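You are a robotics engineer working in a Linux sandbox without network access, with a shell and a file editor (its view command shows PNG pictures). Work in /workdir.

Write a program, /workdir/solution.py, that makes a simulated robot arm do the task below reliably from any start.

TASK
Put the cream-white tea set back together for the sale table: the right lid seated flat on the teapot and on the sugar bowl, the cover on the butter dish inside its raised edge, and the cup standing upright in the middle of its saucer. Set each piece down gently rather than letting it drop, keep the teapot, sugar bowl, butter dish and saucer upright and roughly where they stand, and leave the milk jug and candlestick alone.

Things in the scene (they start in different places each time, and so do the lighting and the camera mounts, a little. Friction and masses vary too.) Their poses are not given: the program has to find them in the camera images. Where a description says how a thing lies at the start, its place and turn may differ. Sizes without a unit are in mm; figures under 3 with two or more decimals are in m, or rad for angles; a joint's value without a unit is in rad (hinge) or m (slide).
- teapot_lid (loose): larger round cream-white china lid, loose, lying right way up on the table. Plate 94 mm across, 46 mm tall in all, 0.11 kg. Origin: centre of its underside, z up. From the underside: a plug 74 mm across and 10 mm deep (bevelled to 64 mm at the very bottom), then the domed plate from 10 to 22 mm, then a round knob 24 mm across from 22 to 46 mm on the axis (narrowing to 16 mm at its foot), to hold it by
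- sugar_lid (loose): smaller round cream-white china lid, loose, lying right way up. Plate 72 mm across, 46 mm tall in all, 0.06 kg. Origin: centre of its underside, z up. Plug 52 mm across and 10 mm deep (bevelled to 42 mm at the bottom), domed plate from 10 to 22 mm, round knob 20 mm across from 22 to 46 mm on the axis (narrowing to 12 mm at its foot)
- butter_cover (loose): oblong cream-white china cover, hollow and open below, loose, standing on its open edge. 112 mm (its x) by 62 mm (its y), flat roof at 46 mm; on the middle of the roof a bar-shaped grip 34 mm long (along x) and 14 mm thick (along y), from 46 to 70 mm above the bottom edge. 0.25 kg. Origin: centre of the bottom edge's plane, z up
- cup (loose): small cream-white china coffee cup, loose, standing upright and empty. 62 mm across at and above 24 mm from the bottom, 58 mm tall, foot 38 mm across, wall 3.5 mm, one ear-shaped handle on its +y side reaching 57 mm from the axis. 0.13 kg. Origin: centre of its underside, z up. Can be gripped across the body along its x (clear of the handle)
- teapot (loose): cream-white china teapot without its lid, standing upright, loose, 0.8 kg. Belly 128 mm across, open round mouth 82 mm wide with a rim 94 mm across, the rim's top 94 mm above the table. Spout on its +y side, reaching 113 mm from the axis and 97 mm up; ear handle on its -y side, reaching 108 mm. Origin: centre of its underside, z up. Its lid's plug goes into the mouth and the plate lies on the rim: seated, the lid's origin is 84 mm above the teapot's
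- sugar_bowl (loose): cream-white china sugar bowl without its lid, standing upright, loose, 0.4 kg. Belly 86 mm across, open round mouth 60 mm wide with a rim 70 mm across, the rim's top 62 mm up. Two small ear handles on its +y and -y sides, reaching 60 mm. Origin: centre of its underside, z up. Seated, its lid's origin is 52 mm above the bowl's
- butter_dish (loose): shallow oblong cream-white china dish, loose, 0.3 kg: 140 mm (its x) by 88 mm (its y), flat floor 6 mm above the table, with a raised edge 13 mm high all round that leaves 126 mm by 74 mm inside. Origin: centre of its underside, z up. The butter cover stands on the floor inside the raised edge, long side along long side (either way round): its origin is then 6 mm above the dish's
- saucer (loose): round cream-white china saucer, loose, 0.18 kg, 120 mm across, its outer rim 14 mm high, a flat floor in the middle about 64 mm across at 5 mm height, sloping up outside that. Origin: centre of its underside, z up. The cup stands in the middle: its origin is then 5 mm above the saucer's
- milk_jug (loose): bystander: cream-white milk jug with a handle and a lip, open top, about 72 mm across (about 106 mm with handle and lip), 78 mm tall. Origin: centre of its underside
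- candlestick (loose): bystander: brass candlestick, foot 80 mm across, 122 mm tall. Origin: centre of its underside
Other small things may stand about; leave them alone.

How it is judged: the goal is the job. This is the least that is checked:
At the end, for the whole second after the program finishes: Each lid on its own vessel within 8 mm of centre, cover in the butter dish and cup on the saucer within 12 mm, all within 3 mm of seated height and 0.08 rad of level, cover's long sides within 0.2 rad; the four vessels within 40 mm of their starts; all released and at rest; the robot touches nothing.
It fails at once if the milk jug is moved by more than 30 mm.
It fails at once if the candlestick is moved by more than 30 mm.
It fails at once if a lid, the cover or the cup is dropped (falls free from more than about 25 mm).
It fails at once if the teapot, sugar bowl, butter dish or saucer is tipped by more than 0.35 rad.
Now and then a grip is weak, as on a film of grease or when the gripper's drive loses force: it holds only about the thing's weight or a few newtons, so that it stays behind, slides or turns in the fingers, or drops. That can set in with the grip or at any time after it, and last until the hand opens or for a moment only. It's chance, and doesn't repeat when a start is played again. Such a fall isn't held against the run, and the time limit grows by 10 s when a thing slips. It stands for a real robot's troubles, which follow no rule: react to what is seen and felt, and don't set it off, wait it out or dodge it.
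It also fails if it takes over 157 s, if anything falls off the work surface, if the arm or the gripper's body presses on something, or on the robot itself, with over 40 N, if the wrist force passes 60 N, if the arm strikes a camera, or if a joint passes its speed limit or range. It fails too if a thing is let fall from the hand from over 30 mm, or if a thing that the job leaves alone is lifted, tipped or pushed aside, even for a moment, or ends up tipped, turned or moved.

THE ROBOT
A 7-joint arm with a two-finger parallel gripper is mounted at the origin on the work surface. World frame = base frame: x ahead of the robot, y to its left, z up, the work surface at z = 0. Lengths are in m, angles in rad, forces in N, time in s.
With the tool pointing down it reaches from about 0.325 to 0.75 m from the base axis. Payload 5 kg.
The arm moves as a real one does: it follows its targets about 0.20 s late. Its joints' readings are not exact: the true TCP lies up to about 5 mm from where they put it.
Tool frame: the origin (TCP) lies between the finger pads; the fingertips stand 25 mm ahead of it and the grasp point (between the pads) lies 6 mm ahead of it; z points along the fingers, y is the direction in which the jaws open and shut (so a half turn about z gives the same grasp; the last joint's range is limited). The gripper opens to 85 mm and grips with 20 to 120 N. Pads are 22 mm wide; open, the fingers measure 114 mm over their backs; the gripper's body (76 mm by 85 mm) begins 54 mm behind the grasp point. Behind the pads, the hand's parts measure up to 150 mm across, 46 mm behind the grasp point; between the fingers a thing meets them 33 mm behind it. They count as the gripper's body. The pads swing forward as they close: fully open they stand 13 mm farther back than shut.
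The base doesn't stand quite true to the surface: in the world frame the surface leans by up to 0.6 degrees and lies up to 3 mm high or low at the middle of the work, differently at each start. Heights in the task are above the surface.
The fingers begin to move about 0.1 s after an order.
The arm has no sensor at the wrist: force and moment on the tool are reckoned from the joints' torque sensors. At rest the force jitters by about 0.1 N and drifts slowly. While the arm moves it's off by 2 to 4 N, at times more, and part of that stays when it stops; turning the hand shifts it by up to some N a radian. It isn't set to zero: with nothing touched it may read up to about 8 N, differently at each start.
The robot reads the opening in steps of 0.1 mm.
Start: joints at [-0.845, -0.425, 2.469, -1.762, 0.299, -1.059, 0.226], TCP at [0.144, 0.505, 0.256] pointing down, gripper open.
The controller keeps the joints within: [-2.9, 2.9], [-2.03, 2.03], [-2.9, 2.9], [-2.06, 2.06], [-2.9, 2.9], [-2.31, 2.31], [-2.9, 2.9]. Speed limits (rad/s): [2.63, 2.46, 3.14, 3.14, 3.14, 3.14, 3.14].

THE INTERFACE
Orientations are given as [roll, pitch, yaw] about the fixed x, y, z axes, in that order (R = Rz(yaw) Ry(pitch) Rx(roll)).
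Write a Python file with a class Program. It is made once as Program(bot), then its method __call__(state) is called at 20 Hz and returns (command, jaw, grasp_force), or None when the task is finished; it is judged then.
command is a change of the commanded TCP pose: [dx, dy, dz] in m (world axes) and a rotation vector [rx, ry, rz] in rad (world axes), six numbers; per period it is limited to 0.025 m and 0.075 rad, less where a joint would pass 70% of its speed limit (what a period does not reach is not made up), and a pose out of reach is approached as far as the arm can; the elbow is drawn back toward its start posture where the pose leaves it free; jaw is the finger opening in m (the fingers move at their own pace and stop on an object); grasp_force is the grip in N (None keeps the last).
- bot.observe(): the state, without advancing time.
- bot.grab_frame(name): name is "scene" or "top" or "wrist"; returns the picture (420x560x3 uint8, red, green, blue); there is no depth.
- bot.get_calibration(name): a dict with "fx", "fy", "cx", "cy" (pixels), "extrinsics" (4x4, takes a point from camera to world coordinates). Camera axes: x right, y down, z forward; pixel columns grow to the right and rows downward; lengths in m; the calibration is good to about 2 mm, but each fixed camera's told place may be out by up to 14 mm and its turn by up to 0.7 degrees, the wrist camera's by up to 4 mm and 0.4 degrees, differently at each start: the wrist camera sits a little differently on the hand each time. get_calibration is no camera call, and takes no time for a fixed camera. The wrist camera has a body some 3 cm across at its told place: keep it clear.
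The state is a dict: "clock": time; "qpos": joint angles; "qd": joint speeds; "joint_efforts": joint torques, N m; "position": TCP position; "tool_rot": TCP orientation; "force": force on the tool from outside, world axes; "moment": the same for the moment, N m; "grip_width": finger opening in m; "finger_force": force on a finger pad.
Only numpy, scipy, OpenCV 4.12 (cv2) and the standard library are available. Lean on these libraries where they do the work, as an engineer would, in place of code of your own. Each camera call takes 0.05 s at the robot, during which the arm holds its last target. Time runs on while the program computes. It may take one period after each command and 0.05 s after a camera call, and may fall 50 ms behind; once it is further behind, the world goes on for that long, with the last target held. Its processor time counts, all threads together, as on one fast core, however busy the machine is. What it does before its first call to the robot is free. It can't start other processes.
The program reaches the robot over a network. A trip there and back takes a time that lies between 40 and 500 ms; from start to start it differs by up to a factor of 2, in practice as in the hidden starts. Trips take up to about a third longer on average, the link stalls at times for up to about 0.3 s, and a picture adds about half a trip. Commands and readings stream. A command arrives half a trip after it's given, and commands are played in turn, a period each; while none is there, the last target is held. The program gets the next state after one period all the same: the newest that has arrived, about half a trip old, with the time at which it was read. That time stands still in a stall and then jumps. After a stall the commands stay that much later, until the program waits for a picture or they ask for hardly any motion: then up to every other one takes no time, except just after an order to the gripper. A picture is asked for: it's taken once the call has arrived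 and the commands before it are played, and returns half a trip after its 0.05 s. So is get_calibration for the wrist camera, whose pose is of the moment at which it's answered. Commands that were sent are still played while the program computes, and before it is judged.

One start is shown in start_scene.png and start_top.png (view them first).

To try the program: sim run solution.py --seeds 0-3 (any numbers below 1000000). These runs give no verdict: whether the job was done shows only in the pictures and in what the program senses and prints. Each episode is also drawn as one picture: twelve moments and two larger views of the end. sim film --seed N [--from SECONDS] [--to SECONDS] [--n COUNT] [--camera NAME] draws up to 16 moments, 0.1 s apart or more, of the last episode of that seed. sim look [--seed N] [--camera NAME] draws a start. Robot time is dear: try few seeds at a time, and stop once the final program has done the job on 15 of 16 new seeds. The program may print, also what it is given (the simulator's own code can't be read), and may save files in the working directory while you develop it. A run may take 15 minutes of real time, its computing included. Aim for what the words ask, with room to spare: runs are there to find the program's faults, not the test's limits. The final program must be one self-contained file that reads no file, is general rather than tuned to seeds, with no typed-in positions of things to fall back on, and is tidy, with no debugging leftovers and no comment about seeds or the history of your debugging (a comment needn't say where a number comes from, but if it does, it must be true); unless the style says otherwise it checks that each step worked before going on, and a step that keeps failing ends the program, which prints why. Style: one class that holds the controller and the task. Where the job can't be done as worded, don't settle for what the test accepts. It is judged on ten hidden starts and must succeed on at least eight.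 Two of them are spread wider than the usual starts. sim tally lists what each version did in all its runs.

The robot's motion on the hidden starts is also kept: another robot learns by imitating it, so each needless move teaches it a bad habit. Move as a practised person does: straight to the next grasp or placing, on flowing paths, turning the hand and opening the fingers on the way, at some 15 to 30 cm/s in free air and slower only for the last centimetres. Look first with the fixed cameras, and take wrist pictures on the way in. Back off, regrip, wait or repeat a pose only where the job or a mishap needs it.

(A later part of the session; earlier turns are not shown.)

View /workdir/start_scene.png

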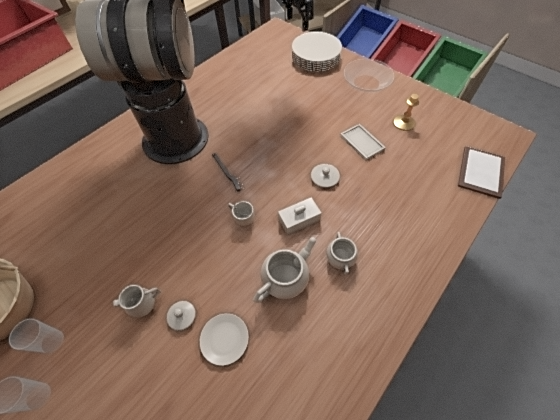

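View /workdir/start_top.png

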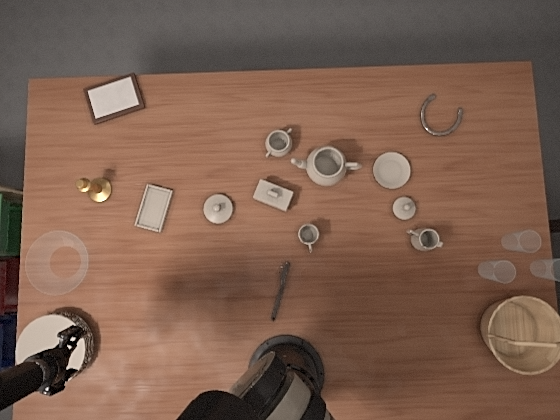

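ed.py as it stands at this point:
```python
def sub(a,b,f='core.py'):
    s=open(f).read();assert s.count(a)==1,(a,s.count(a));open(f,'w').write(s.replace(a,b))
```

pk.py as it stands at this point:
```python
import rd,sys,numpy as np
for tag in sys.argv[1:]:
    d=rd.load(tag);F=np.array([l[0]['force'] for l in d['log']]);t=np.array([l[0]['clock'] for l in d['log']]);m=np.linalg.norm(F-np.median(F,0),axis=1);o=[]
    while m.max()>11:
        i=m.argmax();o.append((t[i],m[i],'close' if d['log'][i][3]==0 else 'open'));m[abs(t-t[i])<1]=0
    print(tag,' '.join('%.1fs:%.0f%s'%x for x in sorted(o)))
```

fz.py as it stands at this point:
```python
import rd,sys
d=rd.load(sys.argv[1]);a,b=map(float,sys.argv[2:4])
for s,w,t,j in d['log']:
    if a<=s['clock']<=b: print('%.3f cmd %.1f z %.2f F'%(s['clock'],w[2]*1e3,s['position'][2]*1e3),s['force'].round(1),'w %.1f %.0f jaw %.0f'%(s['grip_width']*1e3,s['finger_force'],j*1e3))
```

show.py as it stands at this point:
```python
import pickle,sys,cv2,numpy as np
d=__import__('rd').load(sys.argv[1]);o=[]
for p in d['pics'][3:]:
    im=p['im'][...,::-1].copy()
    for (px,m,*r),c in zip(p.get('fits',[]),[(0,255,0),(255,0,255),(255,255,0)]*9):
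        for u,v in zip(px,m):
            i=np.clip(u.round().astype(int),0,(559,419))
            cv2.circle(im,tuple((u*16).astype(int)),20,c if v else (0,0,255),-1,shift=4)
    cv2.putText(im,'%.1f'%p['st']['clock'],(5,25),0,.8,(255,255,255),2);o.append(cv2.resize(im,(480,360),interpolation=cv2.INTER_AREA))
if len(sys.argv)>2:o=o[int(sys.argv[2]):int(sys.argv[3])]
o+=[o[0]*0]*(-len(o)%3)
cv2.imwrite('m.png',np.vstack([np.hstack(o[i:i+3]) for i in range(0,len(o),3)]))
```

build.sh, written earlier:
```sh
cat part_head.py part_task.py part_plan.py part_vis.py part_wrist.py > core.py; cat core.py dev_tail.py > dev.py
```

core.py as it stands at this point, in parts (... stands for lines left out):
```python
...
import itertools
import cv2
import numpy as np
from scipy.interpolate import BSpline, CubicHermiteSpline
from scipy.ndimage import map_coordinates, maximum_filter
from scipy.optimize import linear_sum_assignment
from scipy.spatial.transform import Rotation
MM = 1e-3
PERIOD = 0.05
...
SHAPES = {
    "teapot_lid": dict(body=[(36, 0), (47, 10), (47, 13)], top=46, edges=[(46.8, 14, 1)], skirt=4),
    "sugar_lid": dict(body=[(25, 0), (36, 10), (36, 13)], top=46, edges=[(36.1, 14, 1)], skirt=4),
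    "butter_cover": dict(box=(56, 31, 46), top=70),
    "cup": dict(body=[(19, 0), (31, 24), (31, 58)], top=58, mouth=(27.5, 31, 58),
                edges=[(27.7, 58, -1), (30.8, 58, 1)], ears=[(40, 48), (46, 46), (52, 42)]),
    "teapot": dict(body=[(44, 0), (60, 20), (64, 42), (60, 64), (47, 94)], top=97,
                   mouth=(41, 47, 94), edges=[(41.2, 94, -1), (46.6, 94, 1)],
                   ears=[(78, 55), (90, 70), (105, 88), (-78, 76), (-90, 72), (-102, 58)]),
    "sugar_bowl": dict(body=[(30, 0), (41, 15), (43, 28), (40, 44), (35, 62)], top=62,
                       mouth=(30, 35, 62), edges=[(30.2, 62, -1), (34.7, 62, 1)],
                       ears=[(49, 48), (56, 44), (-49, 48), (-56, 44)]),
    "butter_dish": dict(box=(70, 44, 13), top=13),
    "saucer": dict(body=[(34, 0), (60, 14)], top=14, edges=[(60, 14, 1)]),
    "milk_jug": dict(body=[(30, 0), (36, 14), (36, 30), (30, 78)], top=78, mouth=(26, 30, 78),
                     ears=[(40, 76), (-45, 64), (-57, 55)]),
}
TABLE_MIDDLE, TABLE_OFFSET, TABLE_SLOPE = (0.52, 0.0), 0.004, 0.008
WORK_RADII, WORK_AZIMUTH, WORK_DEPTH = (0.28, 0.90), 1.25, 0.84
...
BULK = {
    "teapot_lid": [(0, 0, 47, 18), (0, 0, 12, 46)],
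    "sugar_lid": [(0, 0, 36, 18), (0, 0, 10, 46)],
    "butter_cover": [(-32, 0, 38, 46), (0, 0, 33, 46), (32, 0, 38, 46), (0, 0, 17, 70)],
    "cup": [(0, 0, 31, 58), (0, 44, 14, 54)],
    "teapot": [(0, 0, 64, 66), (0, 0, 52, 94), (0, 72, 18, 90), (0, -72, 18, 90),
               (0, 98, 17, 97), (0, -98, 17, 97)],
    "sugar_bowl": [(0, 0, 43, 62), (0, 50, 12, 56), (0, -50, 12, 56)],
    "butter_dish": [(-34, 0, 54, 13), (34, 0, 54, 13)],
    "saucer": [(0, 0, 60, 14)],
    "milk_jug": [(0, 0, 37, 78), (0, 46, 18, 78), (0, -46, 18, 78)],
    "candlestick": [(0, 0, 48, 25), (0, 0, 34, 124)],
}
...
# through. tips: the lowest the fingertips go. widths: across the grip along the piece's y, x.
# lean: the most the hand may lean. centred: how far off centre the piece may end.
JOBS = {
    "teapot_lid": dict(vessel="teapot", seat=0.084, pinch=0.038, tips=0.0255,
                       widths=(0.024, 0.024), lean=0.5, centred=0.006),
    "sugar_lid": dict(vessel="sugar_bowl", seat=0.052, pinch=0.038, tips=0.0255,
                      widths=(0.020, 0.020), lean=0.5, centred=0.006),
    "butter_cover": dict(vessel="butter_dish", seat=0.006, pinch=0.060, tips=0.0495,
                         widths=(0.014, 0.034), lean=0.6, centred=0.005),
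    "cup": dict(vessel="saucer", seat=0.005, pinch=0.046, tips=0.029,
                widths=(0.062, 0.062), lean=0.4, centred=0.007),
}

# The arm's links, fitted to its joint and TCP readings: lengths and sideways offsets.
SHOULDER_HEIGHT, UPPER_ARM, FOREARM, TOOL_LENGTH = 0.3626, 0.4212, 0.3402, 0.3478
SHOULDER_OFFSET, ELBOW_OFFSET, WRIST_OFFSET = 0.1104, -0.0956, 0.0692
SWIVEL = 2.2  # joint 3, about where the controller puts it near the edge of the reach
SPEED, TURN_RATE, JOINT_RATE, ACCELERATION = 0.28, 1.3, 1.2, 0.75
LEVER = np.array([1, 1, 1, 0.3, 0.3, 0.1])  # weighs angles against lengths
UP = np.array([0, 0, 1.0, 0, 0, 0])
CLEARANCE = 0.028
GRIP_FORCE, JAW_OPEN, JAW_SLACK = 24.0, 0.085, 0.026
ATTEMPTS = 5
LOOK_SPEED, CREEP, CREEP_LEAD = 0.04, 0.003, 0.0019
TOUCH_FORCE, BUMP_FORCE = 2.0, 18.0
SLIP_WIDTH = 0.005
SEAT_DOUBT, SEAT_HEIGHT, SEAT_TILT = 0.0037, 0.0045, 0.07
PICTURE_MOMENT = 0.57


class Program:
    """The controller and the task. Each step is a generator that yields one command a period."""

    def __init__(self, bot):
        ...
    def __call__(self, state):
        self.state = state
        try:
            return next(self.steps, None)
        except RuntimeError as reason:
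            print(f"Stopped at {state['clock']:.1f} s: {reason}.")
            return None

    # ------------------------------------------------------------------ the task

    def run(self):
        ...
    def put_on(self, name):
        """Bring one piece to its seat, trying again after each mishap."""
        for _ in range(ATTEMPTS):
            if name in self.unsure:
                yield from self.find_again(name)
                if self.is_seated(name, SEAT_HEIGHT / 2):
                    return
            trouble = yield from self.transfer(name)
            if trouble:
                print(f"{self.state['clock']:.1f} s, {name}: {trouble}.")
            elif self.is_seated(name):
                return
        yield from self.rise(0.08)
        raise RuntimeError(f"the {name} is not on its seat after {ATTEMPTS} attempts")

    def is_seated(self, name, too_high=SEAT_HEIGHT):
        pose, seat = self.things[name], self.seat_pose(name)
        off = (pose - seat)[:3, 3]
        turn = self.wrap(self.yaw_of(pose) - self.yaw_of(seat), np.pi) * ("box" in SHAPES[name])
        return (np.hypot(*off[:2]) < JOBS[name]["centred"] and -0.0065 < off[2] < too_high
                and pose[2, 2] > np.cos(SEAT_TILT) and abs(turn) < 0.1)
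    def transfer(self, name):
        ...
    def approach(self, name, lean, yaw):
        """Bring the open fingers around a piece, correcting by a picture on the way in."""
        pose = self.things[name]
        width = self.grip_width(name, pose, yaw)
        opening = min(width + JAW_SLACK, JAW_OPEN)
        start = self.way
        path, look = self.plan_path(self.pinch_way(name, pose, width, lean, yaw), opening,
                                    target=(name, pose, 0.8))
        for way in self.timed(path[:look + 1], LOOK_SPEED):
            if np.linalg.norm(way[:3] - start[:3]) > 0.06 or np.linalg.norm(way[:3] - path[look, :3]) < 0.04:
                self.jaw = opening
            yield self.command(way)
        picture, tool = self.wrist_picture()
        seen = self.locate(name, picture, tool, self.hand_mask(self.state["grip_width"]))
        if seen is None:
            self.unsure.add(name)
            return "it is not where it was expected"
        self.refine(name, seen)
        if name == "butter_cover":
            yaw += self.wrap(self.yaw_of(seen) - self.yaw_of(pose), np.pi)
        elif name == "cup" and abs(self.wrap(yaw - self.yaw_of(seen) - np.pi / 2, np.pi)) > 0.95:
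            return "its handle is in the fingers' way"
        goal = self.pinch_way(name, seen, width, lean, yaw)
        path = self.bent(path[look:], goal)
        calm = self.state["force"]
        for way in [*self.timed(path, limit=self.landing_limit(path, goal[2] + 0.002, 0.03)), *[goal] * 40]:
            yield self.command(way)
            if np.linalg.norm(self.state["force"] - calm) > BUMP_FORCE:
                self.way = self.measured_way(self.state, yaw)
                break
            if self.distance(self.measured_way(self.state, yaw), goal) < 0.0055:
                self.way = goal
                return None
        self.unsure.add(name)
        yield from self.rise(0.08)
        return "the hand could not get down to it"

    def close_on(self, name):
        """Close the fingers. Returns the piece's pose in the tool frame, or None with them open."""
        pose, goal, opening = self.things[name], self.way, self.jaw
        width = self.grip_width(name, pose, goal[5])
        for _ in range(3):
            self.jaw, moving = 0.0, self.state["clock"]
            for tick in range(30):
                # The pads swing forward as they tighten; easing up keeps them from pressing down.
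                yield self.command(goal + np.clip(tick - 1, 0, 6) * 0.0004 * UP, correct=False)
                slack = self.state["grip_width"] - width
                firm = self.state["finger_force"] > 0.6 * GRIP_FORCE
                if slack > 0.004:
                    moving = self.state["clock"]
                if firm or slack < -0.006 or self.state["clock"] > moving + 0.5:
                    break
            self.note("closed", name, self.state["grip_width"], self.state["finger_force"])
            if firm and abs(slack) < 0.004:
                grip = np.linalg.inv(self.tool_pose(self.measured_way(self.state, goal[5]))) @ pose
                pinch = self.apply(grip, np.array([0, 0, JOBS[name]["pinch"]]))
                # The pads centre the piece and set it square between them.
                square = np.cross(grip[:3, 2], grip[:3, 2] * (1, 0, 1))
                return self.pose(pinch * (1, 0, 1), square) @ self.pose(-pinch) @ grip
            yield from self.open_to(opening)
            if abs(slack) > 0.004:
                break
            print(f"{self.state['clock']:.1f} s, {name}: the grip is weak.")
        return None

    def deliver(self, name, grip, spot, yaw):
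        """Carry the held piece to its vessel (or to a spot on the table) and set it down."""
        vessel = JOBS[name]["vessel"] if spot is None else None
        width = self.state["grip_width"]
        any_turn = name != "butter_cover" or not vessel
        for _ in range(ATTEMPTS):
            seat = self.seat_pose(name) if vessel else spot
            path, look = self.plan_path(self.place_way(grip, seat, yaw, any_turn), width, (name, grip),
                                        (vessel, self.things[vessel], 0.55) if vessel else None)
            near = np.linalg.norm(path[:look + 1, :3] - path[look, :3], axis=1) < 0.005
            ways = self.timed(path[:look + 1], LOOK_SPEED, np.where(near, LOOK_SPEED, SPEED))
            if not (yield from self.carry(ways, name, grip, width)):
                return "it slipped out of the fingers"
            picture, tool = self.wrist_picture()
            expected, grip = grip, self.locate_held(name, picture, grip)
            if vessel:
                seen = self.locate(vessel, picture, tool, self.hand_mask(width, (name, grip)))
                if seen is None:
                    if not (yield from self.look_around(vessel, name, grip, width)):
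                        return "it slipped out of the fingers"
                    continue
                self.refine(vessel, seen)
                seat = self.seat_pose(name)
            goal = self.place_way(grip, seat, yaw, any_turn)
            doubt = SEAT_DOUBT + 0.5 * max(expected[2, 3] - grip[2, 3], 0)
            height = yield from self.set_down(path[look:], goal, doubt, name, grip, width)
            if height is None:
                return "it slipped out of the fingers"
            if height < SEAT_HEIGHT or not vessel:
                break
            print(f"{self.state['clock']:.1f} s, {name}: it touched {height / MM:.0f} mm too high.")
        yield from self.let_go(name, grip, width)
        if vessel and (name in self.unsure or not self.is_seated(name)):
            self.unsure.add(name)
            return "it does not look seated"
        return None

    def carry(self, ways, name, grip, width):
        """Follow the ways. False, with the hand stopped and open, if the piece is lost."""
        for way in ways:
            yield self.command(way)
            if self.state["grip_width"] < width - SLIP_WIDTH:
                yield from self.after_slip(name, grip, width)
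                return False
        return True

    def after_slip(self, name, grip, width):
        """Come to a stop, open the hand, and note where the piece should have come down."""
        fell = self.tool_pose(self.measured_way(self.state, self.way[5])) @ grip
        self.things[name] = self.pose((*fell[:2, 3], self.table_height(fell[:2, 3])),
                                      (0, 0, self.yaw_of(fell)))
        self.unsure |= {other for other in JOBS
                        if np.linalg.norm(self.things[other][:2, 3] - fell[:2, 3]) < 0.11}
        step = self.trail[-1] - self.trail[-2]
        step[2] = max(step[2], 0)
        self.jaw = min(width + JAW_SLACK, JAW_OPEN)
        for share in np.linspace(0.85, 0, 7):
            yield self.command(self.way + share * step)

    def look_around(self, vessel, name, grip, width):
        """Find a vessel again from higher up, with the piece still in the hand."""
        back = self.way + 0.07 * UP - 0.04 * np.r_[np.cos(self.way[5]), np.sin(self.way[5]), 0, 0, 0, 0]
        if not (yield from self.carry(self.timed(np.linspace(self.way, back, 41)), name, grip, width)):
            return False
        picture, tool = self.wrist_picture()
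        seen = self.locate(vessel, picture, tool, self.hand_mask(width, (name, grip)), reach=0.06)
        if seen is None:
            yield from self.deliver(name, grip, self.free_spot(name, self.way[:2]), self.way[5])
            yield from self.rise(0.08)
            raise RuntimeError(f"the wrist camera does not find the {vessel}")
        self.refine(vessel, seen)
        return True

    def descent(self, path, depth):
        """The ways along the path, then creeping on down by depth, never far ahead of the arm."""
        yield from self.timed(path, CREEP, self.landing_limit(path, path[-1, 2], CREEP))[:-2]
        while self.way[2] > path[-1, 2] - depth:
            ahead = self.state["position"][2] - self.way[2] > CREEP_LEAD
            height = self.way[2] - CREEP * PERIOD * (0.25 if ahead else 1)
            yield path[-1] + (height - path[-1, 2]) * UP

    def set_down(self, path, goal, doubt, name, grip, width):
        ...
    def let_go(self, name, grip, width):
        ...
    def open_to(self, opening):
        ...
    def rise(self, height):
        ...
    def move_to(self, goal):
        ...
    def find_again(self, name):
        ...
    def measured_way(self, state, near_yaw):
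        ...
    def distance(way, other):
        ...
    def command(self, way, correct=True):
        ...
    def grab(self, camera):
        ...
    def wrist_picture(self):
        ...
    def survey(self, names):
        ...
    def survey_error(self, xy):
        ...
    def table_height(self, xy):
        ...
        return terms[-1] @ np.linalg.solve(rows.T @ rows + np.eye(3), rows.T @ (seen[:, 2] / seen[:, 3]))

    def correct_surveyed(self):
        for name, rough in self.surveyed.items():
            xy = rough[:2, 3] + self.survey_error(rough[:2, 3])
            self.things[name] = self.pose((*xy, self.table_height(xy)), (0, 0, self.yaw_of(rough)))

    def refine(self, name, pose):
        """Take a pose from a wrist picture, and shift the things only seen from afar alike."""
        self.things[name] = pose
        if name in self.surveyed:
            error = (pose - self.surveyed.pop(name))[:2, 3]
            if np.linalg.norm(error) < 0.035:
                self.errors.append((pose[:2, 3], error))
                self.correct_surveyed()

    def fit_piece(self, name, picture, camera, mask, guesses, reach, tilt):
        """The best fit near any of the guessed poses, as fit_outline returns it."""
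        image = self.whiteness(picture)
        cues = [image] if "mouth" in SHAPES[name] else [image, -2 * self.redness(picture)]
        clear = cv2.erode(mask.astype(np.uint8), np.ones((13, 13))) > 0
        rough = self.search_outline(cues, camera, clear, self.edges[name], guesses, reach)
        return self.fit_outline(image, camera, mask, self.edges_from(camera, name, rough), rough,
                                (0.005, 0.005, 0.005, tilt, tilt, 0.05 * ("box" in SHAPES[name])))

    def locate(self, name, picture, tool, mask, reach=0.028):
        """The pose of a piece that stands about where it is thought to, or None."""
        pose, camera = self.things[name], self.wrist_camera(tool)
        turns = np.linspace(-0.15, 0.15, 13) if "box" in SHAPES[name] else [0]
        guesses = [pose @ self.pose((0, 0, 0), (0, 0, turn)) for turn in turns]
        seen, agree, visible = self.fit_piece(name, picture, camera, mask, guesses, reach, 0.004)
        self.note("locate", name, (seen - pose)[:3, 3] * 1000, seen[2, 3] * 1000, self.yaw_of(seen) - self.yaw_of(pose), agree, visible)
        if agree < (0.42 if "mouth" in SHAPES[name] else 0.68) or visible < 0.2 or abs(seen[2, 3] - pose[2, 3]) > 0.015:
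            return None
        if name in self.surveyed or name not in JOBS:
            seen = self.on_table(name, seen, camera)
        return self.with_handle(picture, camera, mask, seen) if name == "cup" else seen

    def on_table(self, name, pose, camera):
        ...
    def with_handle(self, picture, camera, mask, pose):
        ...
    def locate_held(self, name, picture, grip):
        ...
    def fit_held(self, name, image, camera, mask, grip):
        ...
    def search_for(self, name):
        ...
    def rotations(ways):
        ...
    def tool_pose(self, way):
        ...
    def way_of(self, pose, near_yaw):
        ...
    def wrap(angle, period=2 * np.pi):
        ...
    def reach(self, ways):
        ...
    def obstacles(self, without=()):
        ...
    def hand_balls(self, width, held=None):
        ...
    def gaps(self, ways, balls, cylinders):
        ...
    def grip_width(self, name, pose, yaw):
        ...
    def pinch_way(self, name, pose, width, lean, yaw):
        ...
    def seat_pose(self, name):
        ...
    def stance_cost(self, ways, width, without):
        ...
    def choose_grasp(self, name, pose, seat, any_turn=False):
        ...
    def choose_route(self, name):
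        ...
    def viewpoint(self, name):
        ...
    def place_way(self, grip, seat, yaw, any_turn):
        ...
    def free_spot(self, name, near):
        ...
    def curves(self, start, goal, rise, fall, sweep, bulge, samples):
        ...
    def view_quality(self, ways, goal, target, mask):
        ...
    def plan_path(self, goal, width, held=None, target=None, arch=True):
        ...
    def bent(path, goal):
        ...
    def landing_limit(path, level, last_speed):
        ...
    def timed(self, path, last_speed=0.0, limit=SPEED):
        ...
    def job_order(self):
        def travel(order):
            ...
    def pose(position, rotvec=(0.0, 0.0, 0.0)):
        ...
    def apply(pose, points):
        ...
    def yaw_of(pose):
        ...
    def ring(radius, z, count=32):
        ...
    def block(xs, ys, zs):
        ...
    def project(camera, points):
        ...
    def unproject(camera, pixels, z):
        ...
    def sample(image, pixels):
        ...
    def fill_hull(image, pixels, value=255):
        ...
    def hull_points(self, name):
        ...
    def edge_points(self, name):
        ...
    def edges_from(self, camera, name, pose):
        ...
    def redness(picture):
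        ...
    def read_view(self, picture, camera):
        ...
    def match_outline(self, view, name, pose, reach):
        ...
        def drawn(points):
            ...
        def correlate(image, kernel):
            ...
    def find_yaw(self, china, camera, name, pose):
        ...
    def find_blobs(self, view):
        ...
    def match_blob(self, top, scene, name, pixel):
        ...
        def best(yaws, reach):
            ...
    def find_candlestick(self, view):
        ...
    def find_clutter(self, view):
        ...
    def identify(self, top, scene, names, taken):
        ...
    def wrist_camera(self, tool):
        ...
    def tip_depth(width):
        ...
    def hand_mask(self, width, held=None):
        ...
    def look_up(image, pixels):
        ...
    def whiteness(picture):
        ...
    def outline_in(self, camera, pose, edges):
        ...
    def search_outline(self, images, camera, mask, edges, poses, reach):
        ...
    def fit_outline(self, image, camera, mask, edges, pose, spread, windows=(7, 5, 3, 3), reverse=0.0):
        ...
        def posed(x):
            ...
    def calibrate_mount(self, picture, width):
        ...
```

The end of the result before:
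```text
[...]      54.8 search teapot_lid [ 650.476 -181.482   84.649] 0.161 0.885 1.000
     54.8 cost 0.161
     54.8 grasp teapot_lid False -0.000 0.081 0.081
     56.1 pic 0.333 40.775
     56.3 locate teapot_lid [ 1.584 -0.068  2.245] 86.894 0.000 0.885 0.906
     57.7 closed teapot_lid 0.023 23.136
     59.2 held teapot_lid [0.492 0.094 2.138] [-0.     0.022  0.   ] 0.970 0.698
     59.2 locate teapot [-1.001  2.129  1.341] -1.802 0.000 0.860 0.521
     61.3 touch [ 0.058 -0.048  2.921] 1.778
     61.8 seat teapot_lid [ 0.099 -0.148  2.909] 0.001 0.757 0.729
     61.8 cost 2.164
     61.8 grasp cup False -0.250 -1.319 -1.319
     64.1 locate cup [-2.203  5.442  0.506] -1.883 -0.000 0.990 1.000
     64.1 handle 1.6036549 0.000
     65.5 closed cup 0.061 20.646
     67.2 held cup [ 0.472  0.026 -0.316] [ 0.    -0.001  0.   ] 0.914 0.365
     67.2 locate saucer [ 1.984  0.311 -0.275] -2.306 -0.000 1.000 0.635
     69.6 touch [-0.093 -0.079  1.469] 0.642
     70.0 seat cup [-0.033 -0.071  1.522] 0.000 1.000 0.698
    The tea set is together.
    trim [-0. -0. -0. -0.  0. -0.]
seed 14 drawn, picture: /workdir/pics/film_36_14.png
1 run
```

```bash
cd /workdir && python3 - <<'E'
from ed import sub
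sub('''            self.jaw, moving = 0.0, self.state["clock"]
            for tick in range(30):''','''            self.jaw, slack, patience = 0.0, np.inf, self.state["clock"] + 0.8
            for tick in range(40):''')
sub('''                slack = self.state["grip_width"] - width
                firm = self.state["finger_force"] > 0.6 * GRIP_FORCE
                if slack > 0.004:
                    moving = self.state["clock"]
                if firm or slack < -0.006 or self.state["clock"] > moving + 0.5:
                    break
''','''                if self.state["grip_width"] - width < slack - 0.0003:
                    patience = max(patience, self.state["clock"] + 0.35)
                slack = self.state["grip_width"] - width
                firm = self.state["finger_force"] > 0.6 * GRIP_FORCE and abs(slack) < 0.004
                if firm or slack < -0.006 or self.state["clock"] > patience:
                    break
''')
sub("            if firm and abs(slack) < 0.004:\n","            if firm:\n")
E
python3 pk.py 99843; python3 fz.py 99843 15.1 15.9; python3 show.py 99843 2 17
```

View /workdir/m.png

```text
99843 6.0s:26close 9.8s:20open 15.4s:25open 19.1s:43open 23.1s:43open 26.8s:22close 38.5s:13close 45.1s:28open 48.9s:25close 53.1s:19open 57.7s:20close 65.5s:24close 69.8s:14open
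15.100 cmd 78.4 z 83.40 F [ 2.5  0.6 -0.1] w 40.0 0 jaw 0
15.150 cmd 78.4 z 81.65 F [3.1 0.9 0.3] w 40.0 0 jaw 0
15.200 cmd 78.8 z 80.80 F [ 2.1  0.8 -0.4] w 40.0 0 jaw 0
15.242 cmd 79.2 z 80.59 F [ 2.4  1.3 -0.2] w 40.0 0 jaw 0
15.292 cmd 79.6 z 80.61 F [ 2.6  1.  -0. ] w 40.0 0 jaw 0
15.342 cmd 80.0 z 80.68 F [ 2.6  1.  -0.3] w 35.3 0 jaw 0
15.400 cmd 80.4 z 80.71 F [ 2.5 -2.4 10.2] w 26.8 5 jaw 0
15.433 cmd 80.4 z 80.84 F [ 1.4 -1.8 23. ] w 21.8 15 jaw 40
15.500 cmd 80.4 z 81.07 F [ 1.  -2.2 22.6] w 13.5 42 jaw 40
15.550 cmd 80.4 z 81.19 F [ 1.2 -0.8  7.4] w 13.5 38 jaw 40
15.600 cmd 80.4 z 81.21 F [ 2.9 -0.4  3.9] w 13.5 38 jaw 40
15.650 cmd 80.4 z 81.25 F [ 2.6 -0.2  2.1] w 13.5 37 jaw 40
15.700 cmd 80.4 z 81.23 F [2.3 2.5 3.8] w 19.4 2 jaw 40
15.742 cmd 80.5 z 81.18 F [2.5 1.1 0.1] w 25.6 0 jaw 40
15.800 cmd 80.9 z 81.05 F [ 2.5  0.9 -0.1] w 34.3 0 jaw 40
15.850 cmd 81.9 z 80.87 F [ 2.1  1.4 -0.1] w 39.7 0 jaw 40
15.900 cmd 84.1 z 80.64 F [ 1.9  1.8 -0.3] w 40.0 0 jaw 40
```

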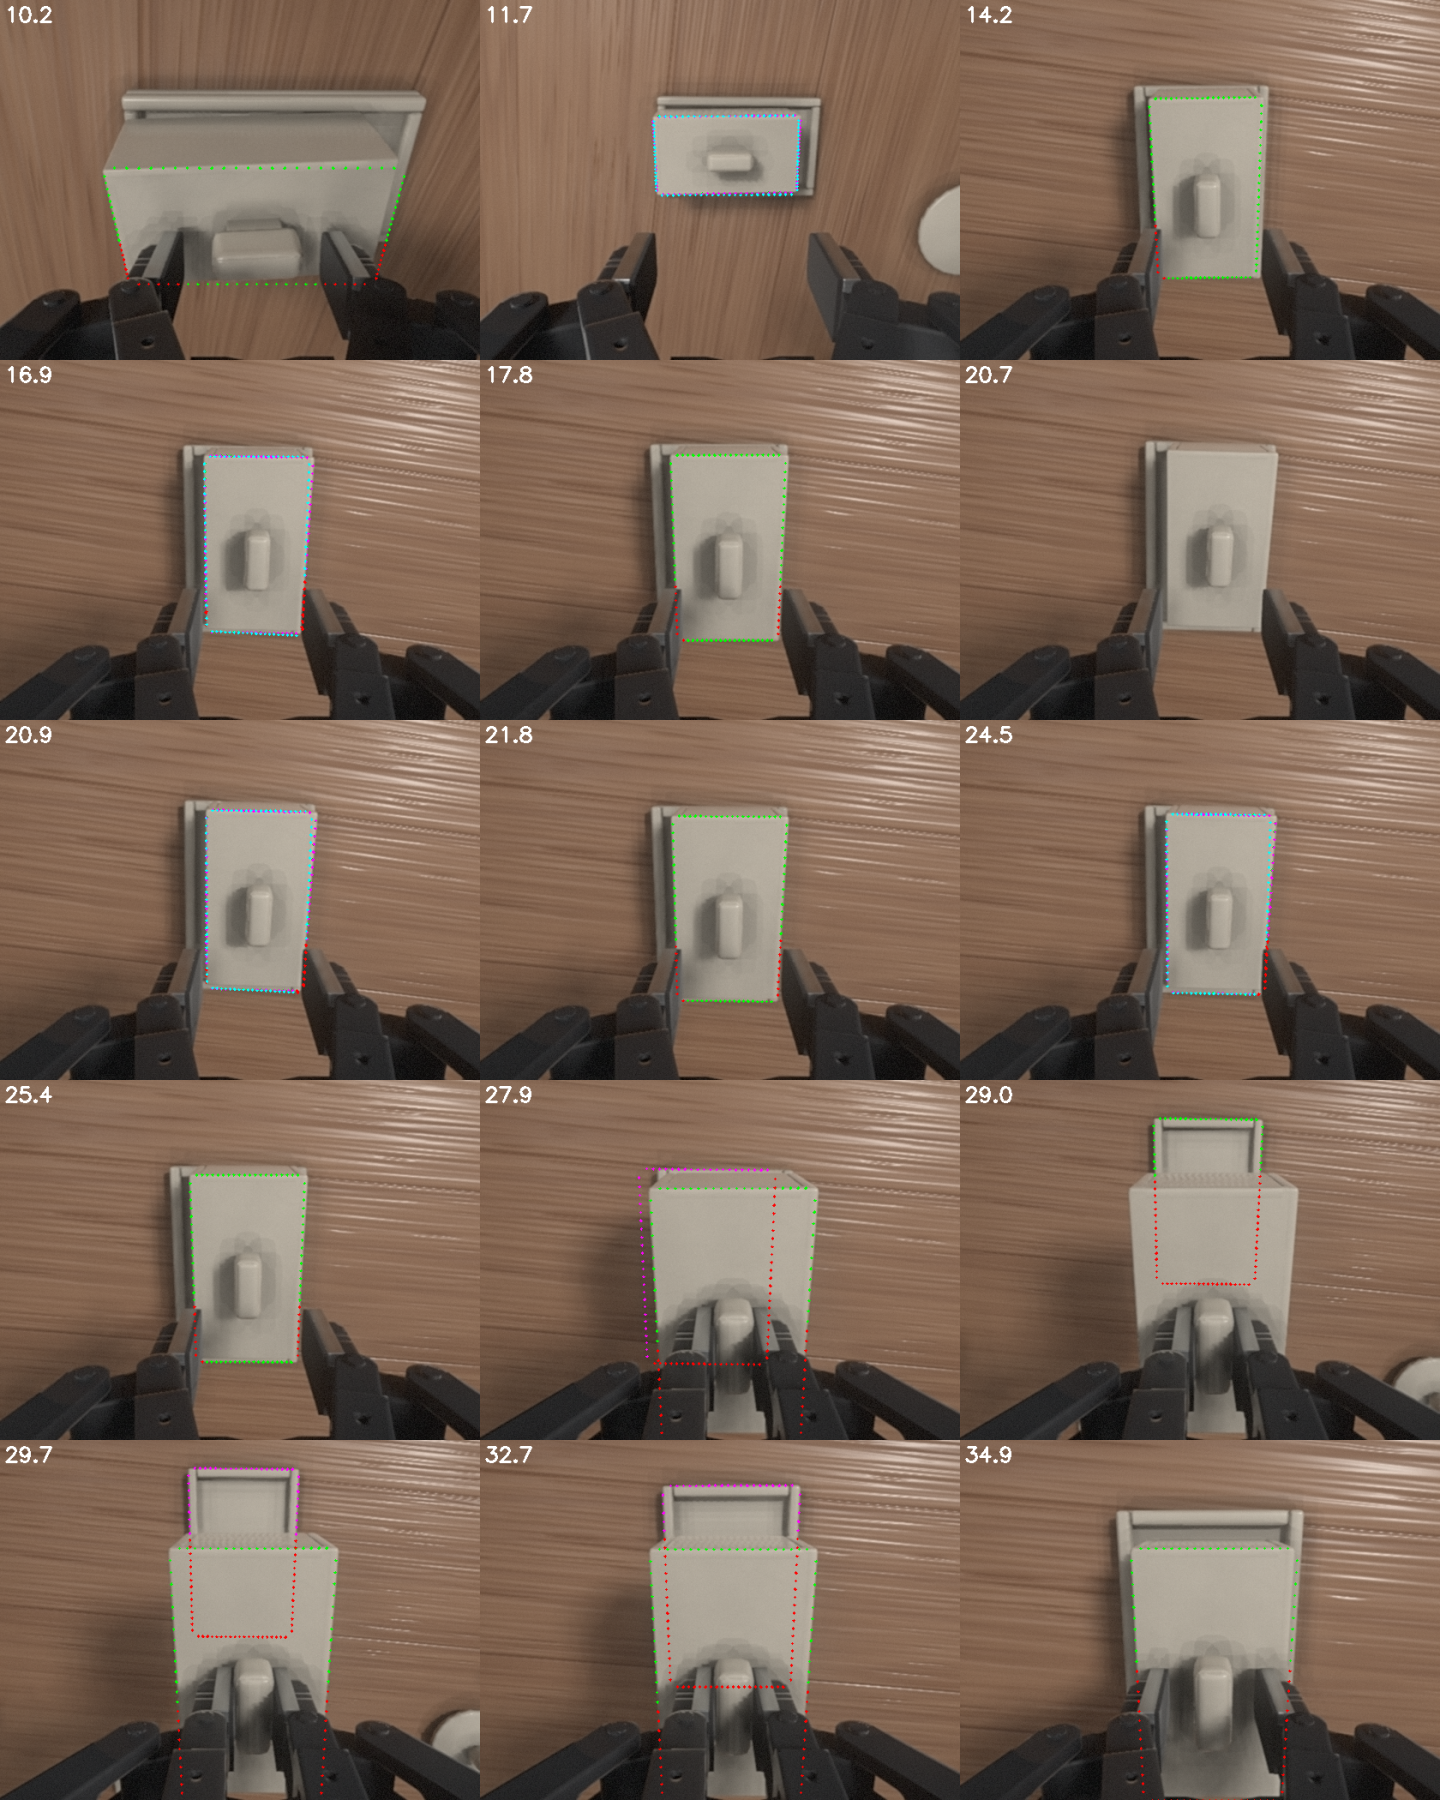

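```bash
cd /workdir && python3 - <<'E'
from ed import sub
s=open('core.py').read();a=s.index('    def deliver');b=s.index('    def carry')
s=s[:a]+'''    def deliver(self, name, grip, spot, yaw):
        """Carry the held piece to its vessel (or to a spot on the table) and set it down."""
        vessel = JOBS[name]["vessel"] if spot is None else None
        width = self.state["grip_width"]
        any_turn = name != "butter_cover" or not vessel
        too_high = SEAT_HEIGHT if vessel else RELEASE_HEIGHT
        for _ in range(ATTEMPTS):
            seat = self.seat_pose(name) if vessel else spot
            path, look = self.plan_path(self.place_way(grip, seat, yaw, any_turn), width, (name, grip),
                                        (vessel, self.things[vessel], 0.55) if vessel else None)
            near = np.linalg.norm(path[:look + 1, :3] - path[look, :3], axis=1) < 0.005
            ways = self.timed(path[:look + 1], LOOK_SPEED, np.where(near, LOOK_SPEED, SPEED))
            if not (yield from self.carry(ways, name, grip, width)):
                return SLIPPED
            picture, tool = self.wrist_picture()
            if not (yield from self.carry([self.way], name, grip, width)):
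                return SLIPPED
            expected, grip = grip, self.locate_held(name, picture, grip)
            if vessel:
                if not self.locate(vessel, picture, tool, self.hand_mask(width, (name, grip))):
                    if not (yield from self.look_around(vessel, name, grip, width)):
                        return SLIPPED
                    continue
                seat = self.seat_pose(name)
            goal = self.place_way(grip, seat, yaw, any_turn)
            doubt = SEAT_DOUBT + 0.5 * max(expected[2, 3] - grip[2, 3], 0)
            height = yield from self.set_down(path[look:], goal, doubt, name, grip, width)
            if height is None:
                return SLIPPED
            if height < too_high:
                yield from self.let_go(name, grip, width)
                if vessel and (name in self.unsure or not self.is_seated(name)):
                    self.unsure.add(name)
                    return "it does not look seated"
                return None
            self.report(name, f"it touched {height / MM:.0f} mm too high")
            too_high = RELEASE_HEIGHT
        if vessel:
            yield from self.deliver(name, grip, self.free_spot(name, self.way[:2]), yaw)
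            yield from self.rise(0.08)
        raise RuntimeError(f"the {name} cannot be set down on the {vessel or 'table'}")

'''.replace('''            if not (yield from self.carry([self.way], name, grip, width)):
                return SLIPPED
''','')+s[b:]
a=s.index('    def look_around');b=s.index('    def descent')
s=s[:a]+'''    def look_around(self, vessel, name, grip, width):
        """Look for a vessel from higher up, piece in hand. False if the piece slips meanwhile."""
        behind = -np.r_[np.cos(self.way[5]), np.sin(self.way[5]), 0, 0, 0, 0]
        back = np.linspace(self.way, self.way + 0.06 * UP + 0.04 * behind, 41)
        if not (yield from self.carry(self.timed(back), name, grip, width)):
            return False
        picture, tool = self.wrist_picture()
        self.locate(vessel, picture, tool, self.hand_mask(width, (name, grip)), reach=0.06)
        return True

'''+s[b:]
a=s.index('    def refine');b=s.index('    def fit_piece')
s=s[:a]+s[b:]
open('core.py','w').write(s)
sub('''        seen = self.locate(name, picture, tool, self.hand_mask(self.state["grip_width"]))
        if seen is None:
            self.unsure.add(name)
            return "it is not where it was expected"
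        self.refine(name, seen)
''','''        if not self.locate(name, picture, tool, self.hand_mask(self.state["grip_width"])):
            self.unsure.add(name)
            return "it is not where it was expected"
        seen = self.things[name]
''')
sub('"""The pose of a piece that stands about where it is thought to, or None."""','"""Refine the pose of a thing that stands about where it is thought to. True if it does."""')
sub('''            return None
        if name in self.surveyed or name not in JOBS:
            seen = self.on_table(name, seen, camera)
        return self.with_handle(picture, camera, mask, seen) if name == "cup" else seen
''','''            return False
        if name in self.surveyed or name not in JOBS:
            seen = self.on_table(name, seen, camera)
        self.things[name] = self.with_handle(picture, camera, mask, seen) if name == "cup" else seen
        if name in self.surveyed:
            self.errors.append((seen[:2, 3], (seen - self.surveyed.pop(name))[:2, 3]))
            self.correct_surveyed()
        return True
''')
sub('''print(f"{self.state['clock']:.1f} s, {name}: {trouble}.")''','self.report(name, trouble)')
sub('''print(f"{self.state['clock']:.1f} s, {name}: the grip is weak.")''','self.report(name, "the grip is weak")')
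sub('''                if self.is_seated(name, SEAT_HEIGHT / 2):
                    return
''','''                if self.is_seated(name, SEAT_HEIGHT / 2):
                    break
''')
sub('''            elif self.is_seated(name):
                return
        yield from self.rise(0.08)
        raise RuntimeError(f"the {name} is not on its seat after {ATTEMPTS} attempts")
''','''            elif self.is_seated(name):
                break
        else:
            yield from self.rise(0.08)
            raise RuntimeError(f"the {name} is not on its seat after {ATTEMPTS} attempts")
        x, y, z = (self.things[name] - self.seat_pose(name))[:3, 3] / MM
        self.report(name, f"seated, {np.hypot(x, y):.1f} mm off centre, {z:+.1f} mm in height")

    def report(self, name, news):
        print(f"{self.state['clock']:.1f} s, {name}: {news}.")
''')
sub("SEAT_DOUBT, SEAT_HEIGHT, SEAT_TILT = 0.0037, 0.0045, 0.07","SEAT_DOUBT, SEAT_HEIGHT, RELEASE_HEIGHT, SEAT_TILT = 0.004, 0.0045, 0.008, 0.07\nSLIPPED = \"it slipped out of the fingers\"")
sub("tips=0.0495","tips=0.0505")
E
sh build.sh; head -20 tplan.py; sim run dev.py --seeds 15-18
```

```text
import pickle,glob,time,sys,os,rd
from multiprocessing import Pool
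import ctl4,flip
exec(open('core.py').read())
np.set_printoptions(precision=2,suppress=True,linewidth=170)
Program.note=lambda *a:0
p=Program(None)
d=rd.load('25741');p.lens=d['cal']['wrist'];p.mount=d['pics'][4]['mount'];w0=p.measured_way(d['log'][0][0],0)
L=pickle.load(open('layouts.pkl','rb'))
wide=float(sys.argv[1]) if len(sys.argv)>1 else 0
def one(k):
    F={n:T.copy() for n,T in L[k].items()};F['candlestick']=p.pose((0.42,0.5,0));out=[]
    for T in F.values():
        r,a=np.hypot(*T[:2,3]),np.arctan2(T[1,3],T[0,3]);r=.575+(r-.575)*(1+wide);a*=1+wide/2;T[:2,3]=r*np.cos(a),r*np.sin(a)
    p.things=dict(F);p.way=w0;q=ctl4.q0.copy();tot=0;mq=[]
    def go(*ws):
        nonlocal q,tot
        ways=np.vstack(ws);tot+=len(ways)/20;prev=p.tool_pose(p.way);P0=ctl4.fk(q)[0]-p.way[:3]
        for w in ways:
            T=p.tool_pose(w);q=ctl4.step(q,np.r_[(T-prev)[:3,3],cv2.Rodrigues(T[:3,:3]@prev[:3,:3].T)[0].ravel()],flip.X[1],1,3);prev=T;mq.append(q)
seed 15: ran (46.88 s, 0.28 s of it while the program computed)
  peaks (forces smoothed over 0.04 s; joint_speed as a share of its limit): {'wrist_N': 26.84, 'joint_speed': 0.37}
  printed:
    tag 61898
      0.6 cost 1.085
      0.6 grasp cup False 0.250 1.293 0.693
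      2.7 locate cup [-1.964 -8.434 -2.763] -2.763 0.000 0.990 1.000
      2.7 handle 1.7748803 -0.000
      4.1 closed cup 0.060 24.050
      8.5 pic 0.442 39.758
      8.7 held cup [-0.022  0.163 -0.788] [-0.    -0.005 -0.   ] 0.871 0.323
      8.7 locate saucer [-3.407 -0.446 -5.16 ] -6.188 -0.000 1.000 0.698
     11.9 touch [ 0.016  0.187 -0.012] -1.132
     12.4 seat cup [0.549 0.363 0.014] 0.001 0.879 0.688
    12.4 s, cup: seated, 0.7 mm off centre, +0.0 mm in height.
     12.4 cost 0.748
     12.4 grasp butter_cover False 0.000 1.451 2.356
     14.4 locate butter_cover [-4.21   6.256 -2.977] -7.967 0.011 0.974 0.864
     15.8 closed butter_cover 0.013 28.703
     19.1 held butter_cover [-0.416 -0.134 -0.149] [ 0.001  0.002 -0.   ] 0.935 0.523
     19.1 locate butter_dish [ 3.099 -2.745 -1.695] -3.971 0.004 1.000 0.580
     22.0 touch [0.04  0.201 0.566] -0.459
     22.5 seat butter_cover [-0.054  0.053  0.583] 0.001 0.925 0.455
    22.5 s, butter_cover: seated, 0.1 mm off centre, +0.6 mm in height.
     22.5 cost 1.315
     22.5 grasp teapot_lid False 0.200 0.959 0.959
     24.8 locate teapot_lid [-1.34   0.596  0.702] -3.267 -0.000 1.000 0.958
     26.2 closed teapot_lid 0.023 22.905
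     28.9 pic 0.292 21.369
     29.1 held teapot_lid [ 1.558  0.229 -1.014] [-0.001 -0.002 -0.   ] 0.926 0.708
     29.1 locate teapot [ 0.213 -0.714  0.338] -5.926 0.000 0.709 0.573
     31.9 touch [0.047 0.169 1.301] 0.207
     32.3 seat teapot_lid [-0.078 -0.24   1.341] 0.001 0.904 0.760
    32.3 s, teapot_lid: seated, 0.3 mm off centre, +1.3 mm in height.
     32.3 cost 0.300
     32.3 grasp sugar_lid False 0.100 0.959 0.959
     34.4 locate sugar_lid [-2.623 -1.277 -1.276] -6.473 0.000 1.000 0.948
     35.9 closed sugar_lid 0.019 16.523
     37.9 pic 0.400 39.859
     38.1 held sugar_lid [0.762 0.326 0.352] [-0.001 -0.001 -0.   ] 0.903 0.646
     38.1 locate sugar_bowl [ 1.323 -1.393 -0.65 ] -5.130 -0.000 0.245 0.552
     39.2 locate sugar_bowl [-3.232 -0.413 -0.404] -4.885 0.000 0.896 1.000
     40.4 held sugar_lid [0.026 0.056 0.061] [ 0.    -0.004 -0.   ] 0.855 0.646
     40.4 locate sugar_bowl [ 3.629  3.832 -0.09 ] -4.644 -0.000 0.765 0.708
     44.1 touch [ 0.049  0.201 -1.926] -2.993
     44.5 seat sugar_lid [-0.783  0.025 -1.876] 0.000 0.522 0.698
    44.5 s, sugar_lid: seated, 0.8 mm off centre, -1.9 mm in height.
    The tea set is together.
    trim [0. 0. 0. 0. 0. 0.]
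seed 16: ran (48.88 s, 0.25 s of it while the program computed)
  peaks (forces smoothed over 0.04 s; joint_speed as a share of its limit): {'wrist_N': 26.67, 'joint_speed': 0.29}
  printed:
    tag 63241
      0.8 cost 1.260
      0.8 grasp sugar_lid False 0.200 1.293 1.493
      3.7 locate sugar_lid [-1.63  -3.869  0.43 ] 0.430 0.000 1.000 0.958
      5.3 closed sugar_lid 0.019 23.045
      9.3 pic 0.483 25.583
      9.6 held sugar_lid [-1.365 -0.154  0.1  ] [ 0.001 -0.021  0.   ] 0.828 0.667
      9.6 locate sugar_bowl [-1.541  8.734  1.901] 2.175 0.000 0.633 0.625
     12.4 touch [ 0.122 -0.028  0.509] -0.615
     13.0 seat sugar_lid [-0.352 -1.438  0.475] 0.002 0.897 0.708
    13.0 s, sugar_lid: seated, 1.5 mm off centre, +0.5 mm in height.
     13.0 cost 0.090
     13.0 grasp teapot_lid False -0.000 1.293 1.293
     14.8 locate teapot_lid [ 0.462 -3.956 -0.05 ] 1.568 0.000 1.000 0.917
     16.3 closed teapot_lid 0.023 17.242
     20.4 held teapot_lid [-0.335  0.096  0.298] [-0.001  0.01   0.   ] 0.824 0.708
     20.4 locate teapot [-0.124 -2.589  1.019] 0.864 0.000 0.672 0.604
     24.2 touch [ 0.125  0.03  -2.035] -3.162
     24.8 seat teapot_lid [ 0.369  0.044 -2.199] 0.002 0.957 0.729
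    24.8 s, teapot_lid: seated, 0.4 mm off centre, -2.2 mm in height.
     24.8 cost 1.341
     24.8 grasp butter_cover False 0.050 0.845 1.783
     26.7 locate butter_cover [-0.844 -3.042 -1.314] -1.025 -0.026 1.000 0.784
     28.2 closed butter_cover 0.013 28.896
     31.1 held butter_cover [0.325 0.152 0.316] [-0.001  0.     0.001] 0.957 0.534
     31.1 locate butter_dish [-2.591  2.211 -0.32 ] 0.605 0.021 1.000 0.477
     35.0 touch [ 0.269 -0.045 -0.693] -1.962
     35.7 pic 0.342 1.168
     35.7 seat butter_cover [ 0.424 -0.031 -0.688] 0.000 0.825 0.455
    35.7 s, butter_cover: seated, 0.4 mm off centre, -0.7 mm in height.
     35.7 cost 0.762
     35.7 grasp cup False -0.000 0.206 0.206
     38.1 pic 0.458 37.964
     38.4 locate cup [-2.586  1.289  0.846] 1.977 -0.000 0.948 1.000
     38.4 handle 1.8 0.000
     40.1 closed cup 0.062 25.288
     42.0 held cup [ 1.003  0.014 -0.385] [-0.    -0.004 -0.   ] 0.972 0.375
     42.0 locate saucer [-0.979  0.389 -2.112] -0.281 -0.000 1.000 0.781
     45.5 touch [ 0.17  -0.    -0.085] -1.862
     46.5 pic 0.475 1.248
     46.5 seat cup [ 1.046 -0.144 -0.066] 0.001 0.882 0.708
    46.5 s, cup: seated, 1.1 mm off centre, -0.1 mm in height.
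    The tea set is together.
    trim [0. 0. 0. 0. 0. 0.]
seed 17: ran (51.49 s, 0.46 s of it while the program computed)
  peaks (forces smoothed over 0.04 s; joint_speed as a share of its limit): {'wrist_N': 41.77, 'joint_speed': 0.33}
  printed:
    tag 51424
      0.8 cost 1.417
      0.8 grasp teapot_lid False 0.250 1.293 1.493
      3.1 locate teapot_lid [  1.709 -12.496   2.783] 2.783 0.000 1.000 0.917
      4.6 closed teapot_lid 0.023 23.111
      9.4 pic 0.367 27.892
      9.6 held teapot_lid [-1.113  0.176  0.32 ] [-0.001 -0.005  0.   ] 0.986 0.719
      9.6 locate teapot [ 0.24  -2.059 -2.523] -1.629 -0.000 0.878 0.510
     13.4 touch [ 0.1    0.141 -1.993] -3.189
     13.9 seat teapot_lid [ 0.009  0.027 -1.91 ] 0.000 0.718 0.740
    13.9 s, teapot_lid: seated, 0.0 mm off centre, -1.9 mm in height.
     13.9 cost 0.930
     13.9 grasp sugar_lid False 0.100 0.093 0.093
     16.9 locate sugar_lid [-1.442  2.718 -0.315] -0.489 0.000 1.000 1.000
     18.4 closed sugar_lid 0.019 23.014
     21.7 held sugar_lid [-1.163 -0.392  2.862] [0.002 0.004 0.   ] 0.855 0.646
     21.7 locate sugar_bowl [-0.825 -3.295 -0.482] 2.256 -0.000 0.881 0.615
     25.2 touch [ 0.039  0.183 -0.875] -2.092
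     25.7 seat sugar_lid [ 0.643 -0.325 -0.718] 0.002 0.866 0.698
    25.7 s, sugar_lid: seated, 0.7 mm off centre, -0.7 mm in height.
     25.7 cost 2.439
     25.7 grasp butter_cover False 0.050 0.120 -1.358
     27.9 locate butter_cover [-1.518  2.656 -1.696] -0.342 -0.032 1.000 0.898
     29.6 closed butter_cover 0.033 24.024
    30.6 s, butter_cover: it slipped out of the fingers.
     30.9 search butter_cover [459.72   98.929   0.492] 0.011 0.903 0.818
     30.9 search butter_cover [631.92   96.965   6.354] 0.017 0.955 0.250
     30.9 search butter_cover [638.975 102.863   9.262] 0.298 0.893 0.318
     30.9 cost 2.666
     30.9 grasp butter_cover False 0.100 0.085 -1.358
     32.4 locate butter_cover [ 1.156 -2.202 -1.551] -1.059 -0.018 1.000 0.875
     33.9 closed butter_cover 0.034 24.861
     36.2 held butter_cover [-0.26   0.354 -1.185] [-0.002 -0.006 -0.001] 0.984 0.727
     36.2 locate butter_dish [-0.742  1.806 -0.397] -0.159 0.018 1.000 0.580
     39.3 touch [0.037 0.181 0.673] -0.461
     40.0 seat butter_cover [ 0.177 -0.238  0.375] 0.001 0.983 0.682
    40.0 s, butter_cover: seated, 0.3 mm off centre, +0.4 mm in height.
     40.0 cost 0.697
     40.0 grasp cup False 0.100 -0.540 -0.540
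     42.2 locate cup [ 1.25   0.963 -2.146] -2.179 -0.000 1.000 1.000
     42.2 handle 1.780916 0.000
     43.6 closed cup 0.062 19.793
     45.4 held cup [ 0.325 -0.06   0.391] [-0.    -0.001  0.   ] 0.900 0.312
     45.4 locate saucer [-1.494  3.252 -1.825] -3.220 0.000 1.000 0.688
     48.6 touch [-0.108  0.042  0.016] -1.704
     49.1 seat cup [-0.264 -0.09  -0.006] 0.000 0.933 0.625
    49.1 s, cup: seated, 0.3 mm off centre, -0.0 mm in height.
    The tea set is together.
    trim [0. 0. 0. 0. 0. 0.]
seed 18: ran (40.28 s, 0.28 s of it while the program computed)
  peaks (forces smoothed over 0.04 s; joint_speed as a share of its limit): {'wrist_N': 26.62, 'joint_speed': 0.34}
  printed:
    tag 64865
      0.6 cost 1.298
      0.6 grasp butter_cover False 0.000 -0.120 -0.513
      4.1 pic 0.408 57.364
      4.2 locate butter_cover [-14.017  -6.413   0.623] 0.623 -0.016 1.000 0.864
      5.7 closed butter_cover 0.013 25.869
      7.5 held butter_cover [0.084 0.16  0.168] [-0.001  0.001  0.002] 0.891 0.523
      7.5 locate butter_dish [ 2.15  -0.294 -1.917] -1.268 -0.001 1.000 0.568
     10.6 touch [0.066 0.231 0.247] -0.832
     11.0 seat butter_cover [0.257 0.361 0.212] 0.000 0.850 0.455
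    11.0 s, butter_cover: seated, 0.4 mm off centre, +0.2 mm in height.
     11.0 cost 0.600
     11.0 grasp teapot_lid False 0.200 -0.512 -0.512
     12.7 locate teapot_lid [ 1.806  0.153 -1.922] -2.015 -0.000 1.000 1.000
     14.2 closed teapot_lid 0.023 22.905
     16.7 held teapot_lid [-1.108  0.655 -0.392] [-0.005 -0.012 -0.   ] 0.870 0.719
     16.7 locate teapot [5.683 2.462 0.17 ] 1.380 0.000 0.673 0.573
     19.8 touch [0.076 0.207 0.092] -0.983
     20.3 seat teapot_lid [-0.873  0.408  0.159] 0.001 0.833 0.750
    20.3 s, teapot_lid: seated, 1.0 mm off centre, +0.2 mm in height.
     20.3 cost 0.614
     20.3 grasp cup False -0.000 0.688 0.688
     22.6 locate cup [ 1.508 -0.422 -1.171] -0.802 0.000 0.990 1.000
     22.6 handle 1.8 -0.000
     24.0 closed cup 0.063 19.708
     25.8 held cup [ 0.365 -0.072 -0.097] [ 0.    -0.003 -0.   ] 0.895 0.396
     25.8 locate saucer [ 0.921 -1.873 -1.137] -0.681 0.000 1.000 0.615
     28.6 touch [-0.07  -0.056  0.566] -0.396
     29.0 seat cup [-0.033  0.114  0.702] 0.001 0.912 0.708
    29.0 s, cup: seated, 0.1 mm off centre, +0.7 mm in height.
     29.0 cost 0.330
     29.0 grasp sugar_lid False 0.050 0.688 1.088
     31.0 locate sugar_lid [-1.475 -1.579 -0.589] -1.533 0.000 1.000 0.958
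     32.5 closed sugar_lid 0.019 16.829
     34.3 held sugar_lid [-1.656 -0.477  0.731] [ 0.003 -0.002  0.   ] 0.902 0.635
     34.3 locate sugar_bowl [ 1.008 -2.051 -0.598] -0.703 0.000 0.778 0.562
     37.5 touch [-0.071  0.047 -0.51 ] -1.523
     37.9 seat sugar_lid [-0.221 -0.057 -0.531] 0.001 0.985 0.688
    37.9 s, sugar_lid: seated, 0.2 mm off centre, -0.5 mm in height.
    The tea set is together.
    trim [-0. -0. -0.  0.  0. -0.]
seed 15 drawn, picture: /workdir/pics/film_40_15.png
seed 16 drawn, picture: /workdir/pics/film_40_16.png
seed 17 drawn, picture: /workdir/pics/film_40_17.png
seed 18 drawn, picture: /workdir/pics/film_40_18.png
4 run
```

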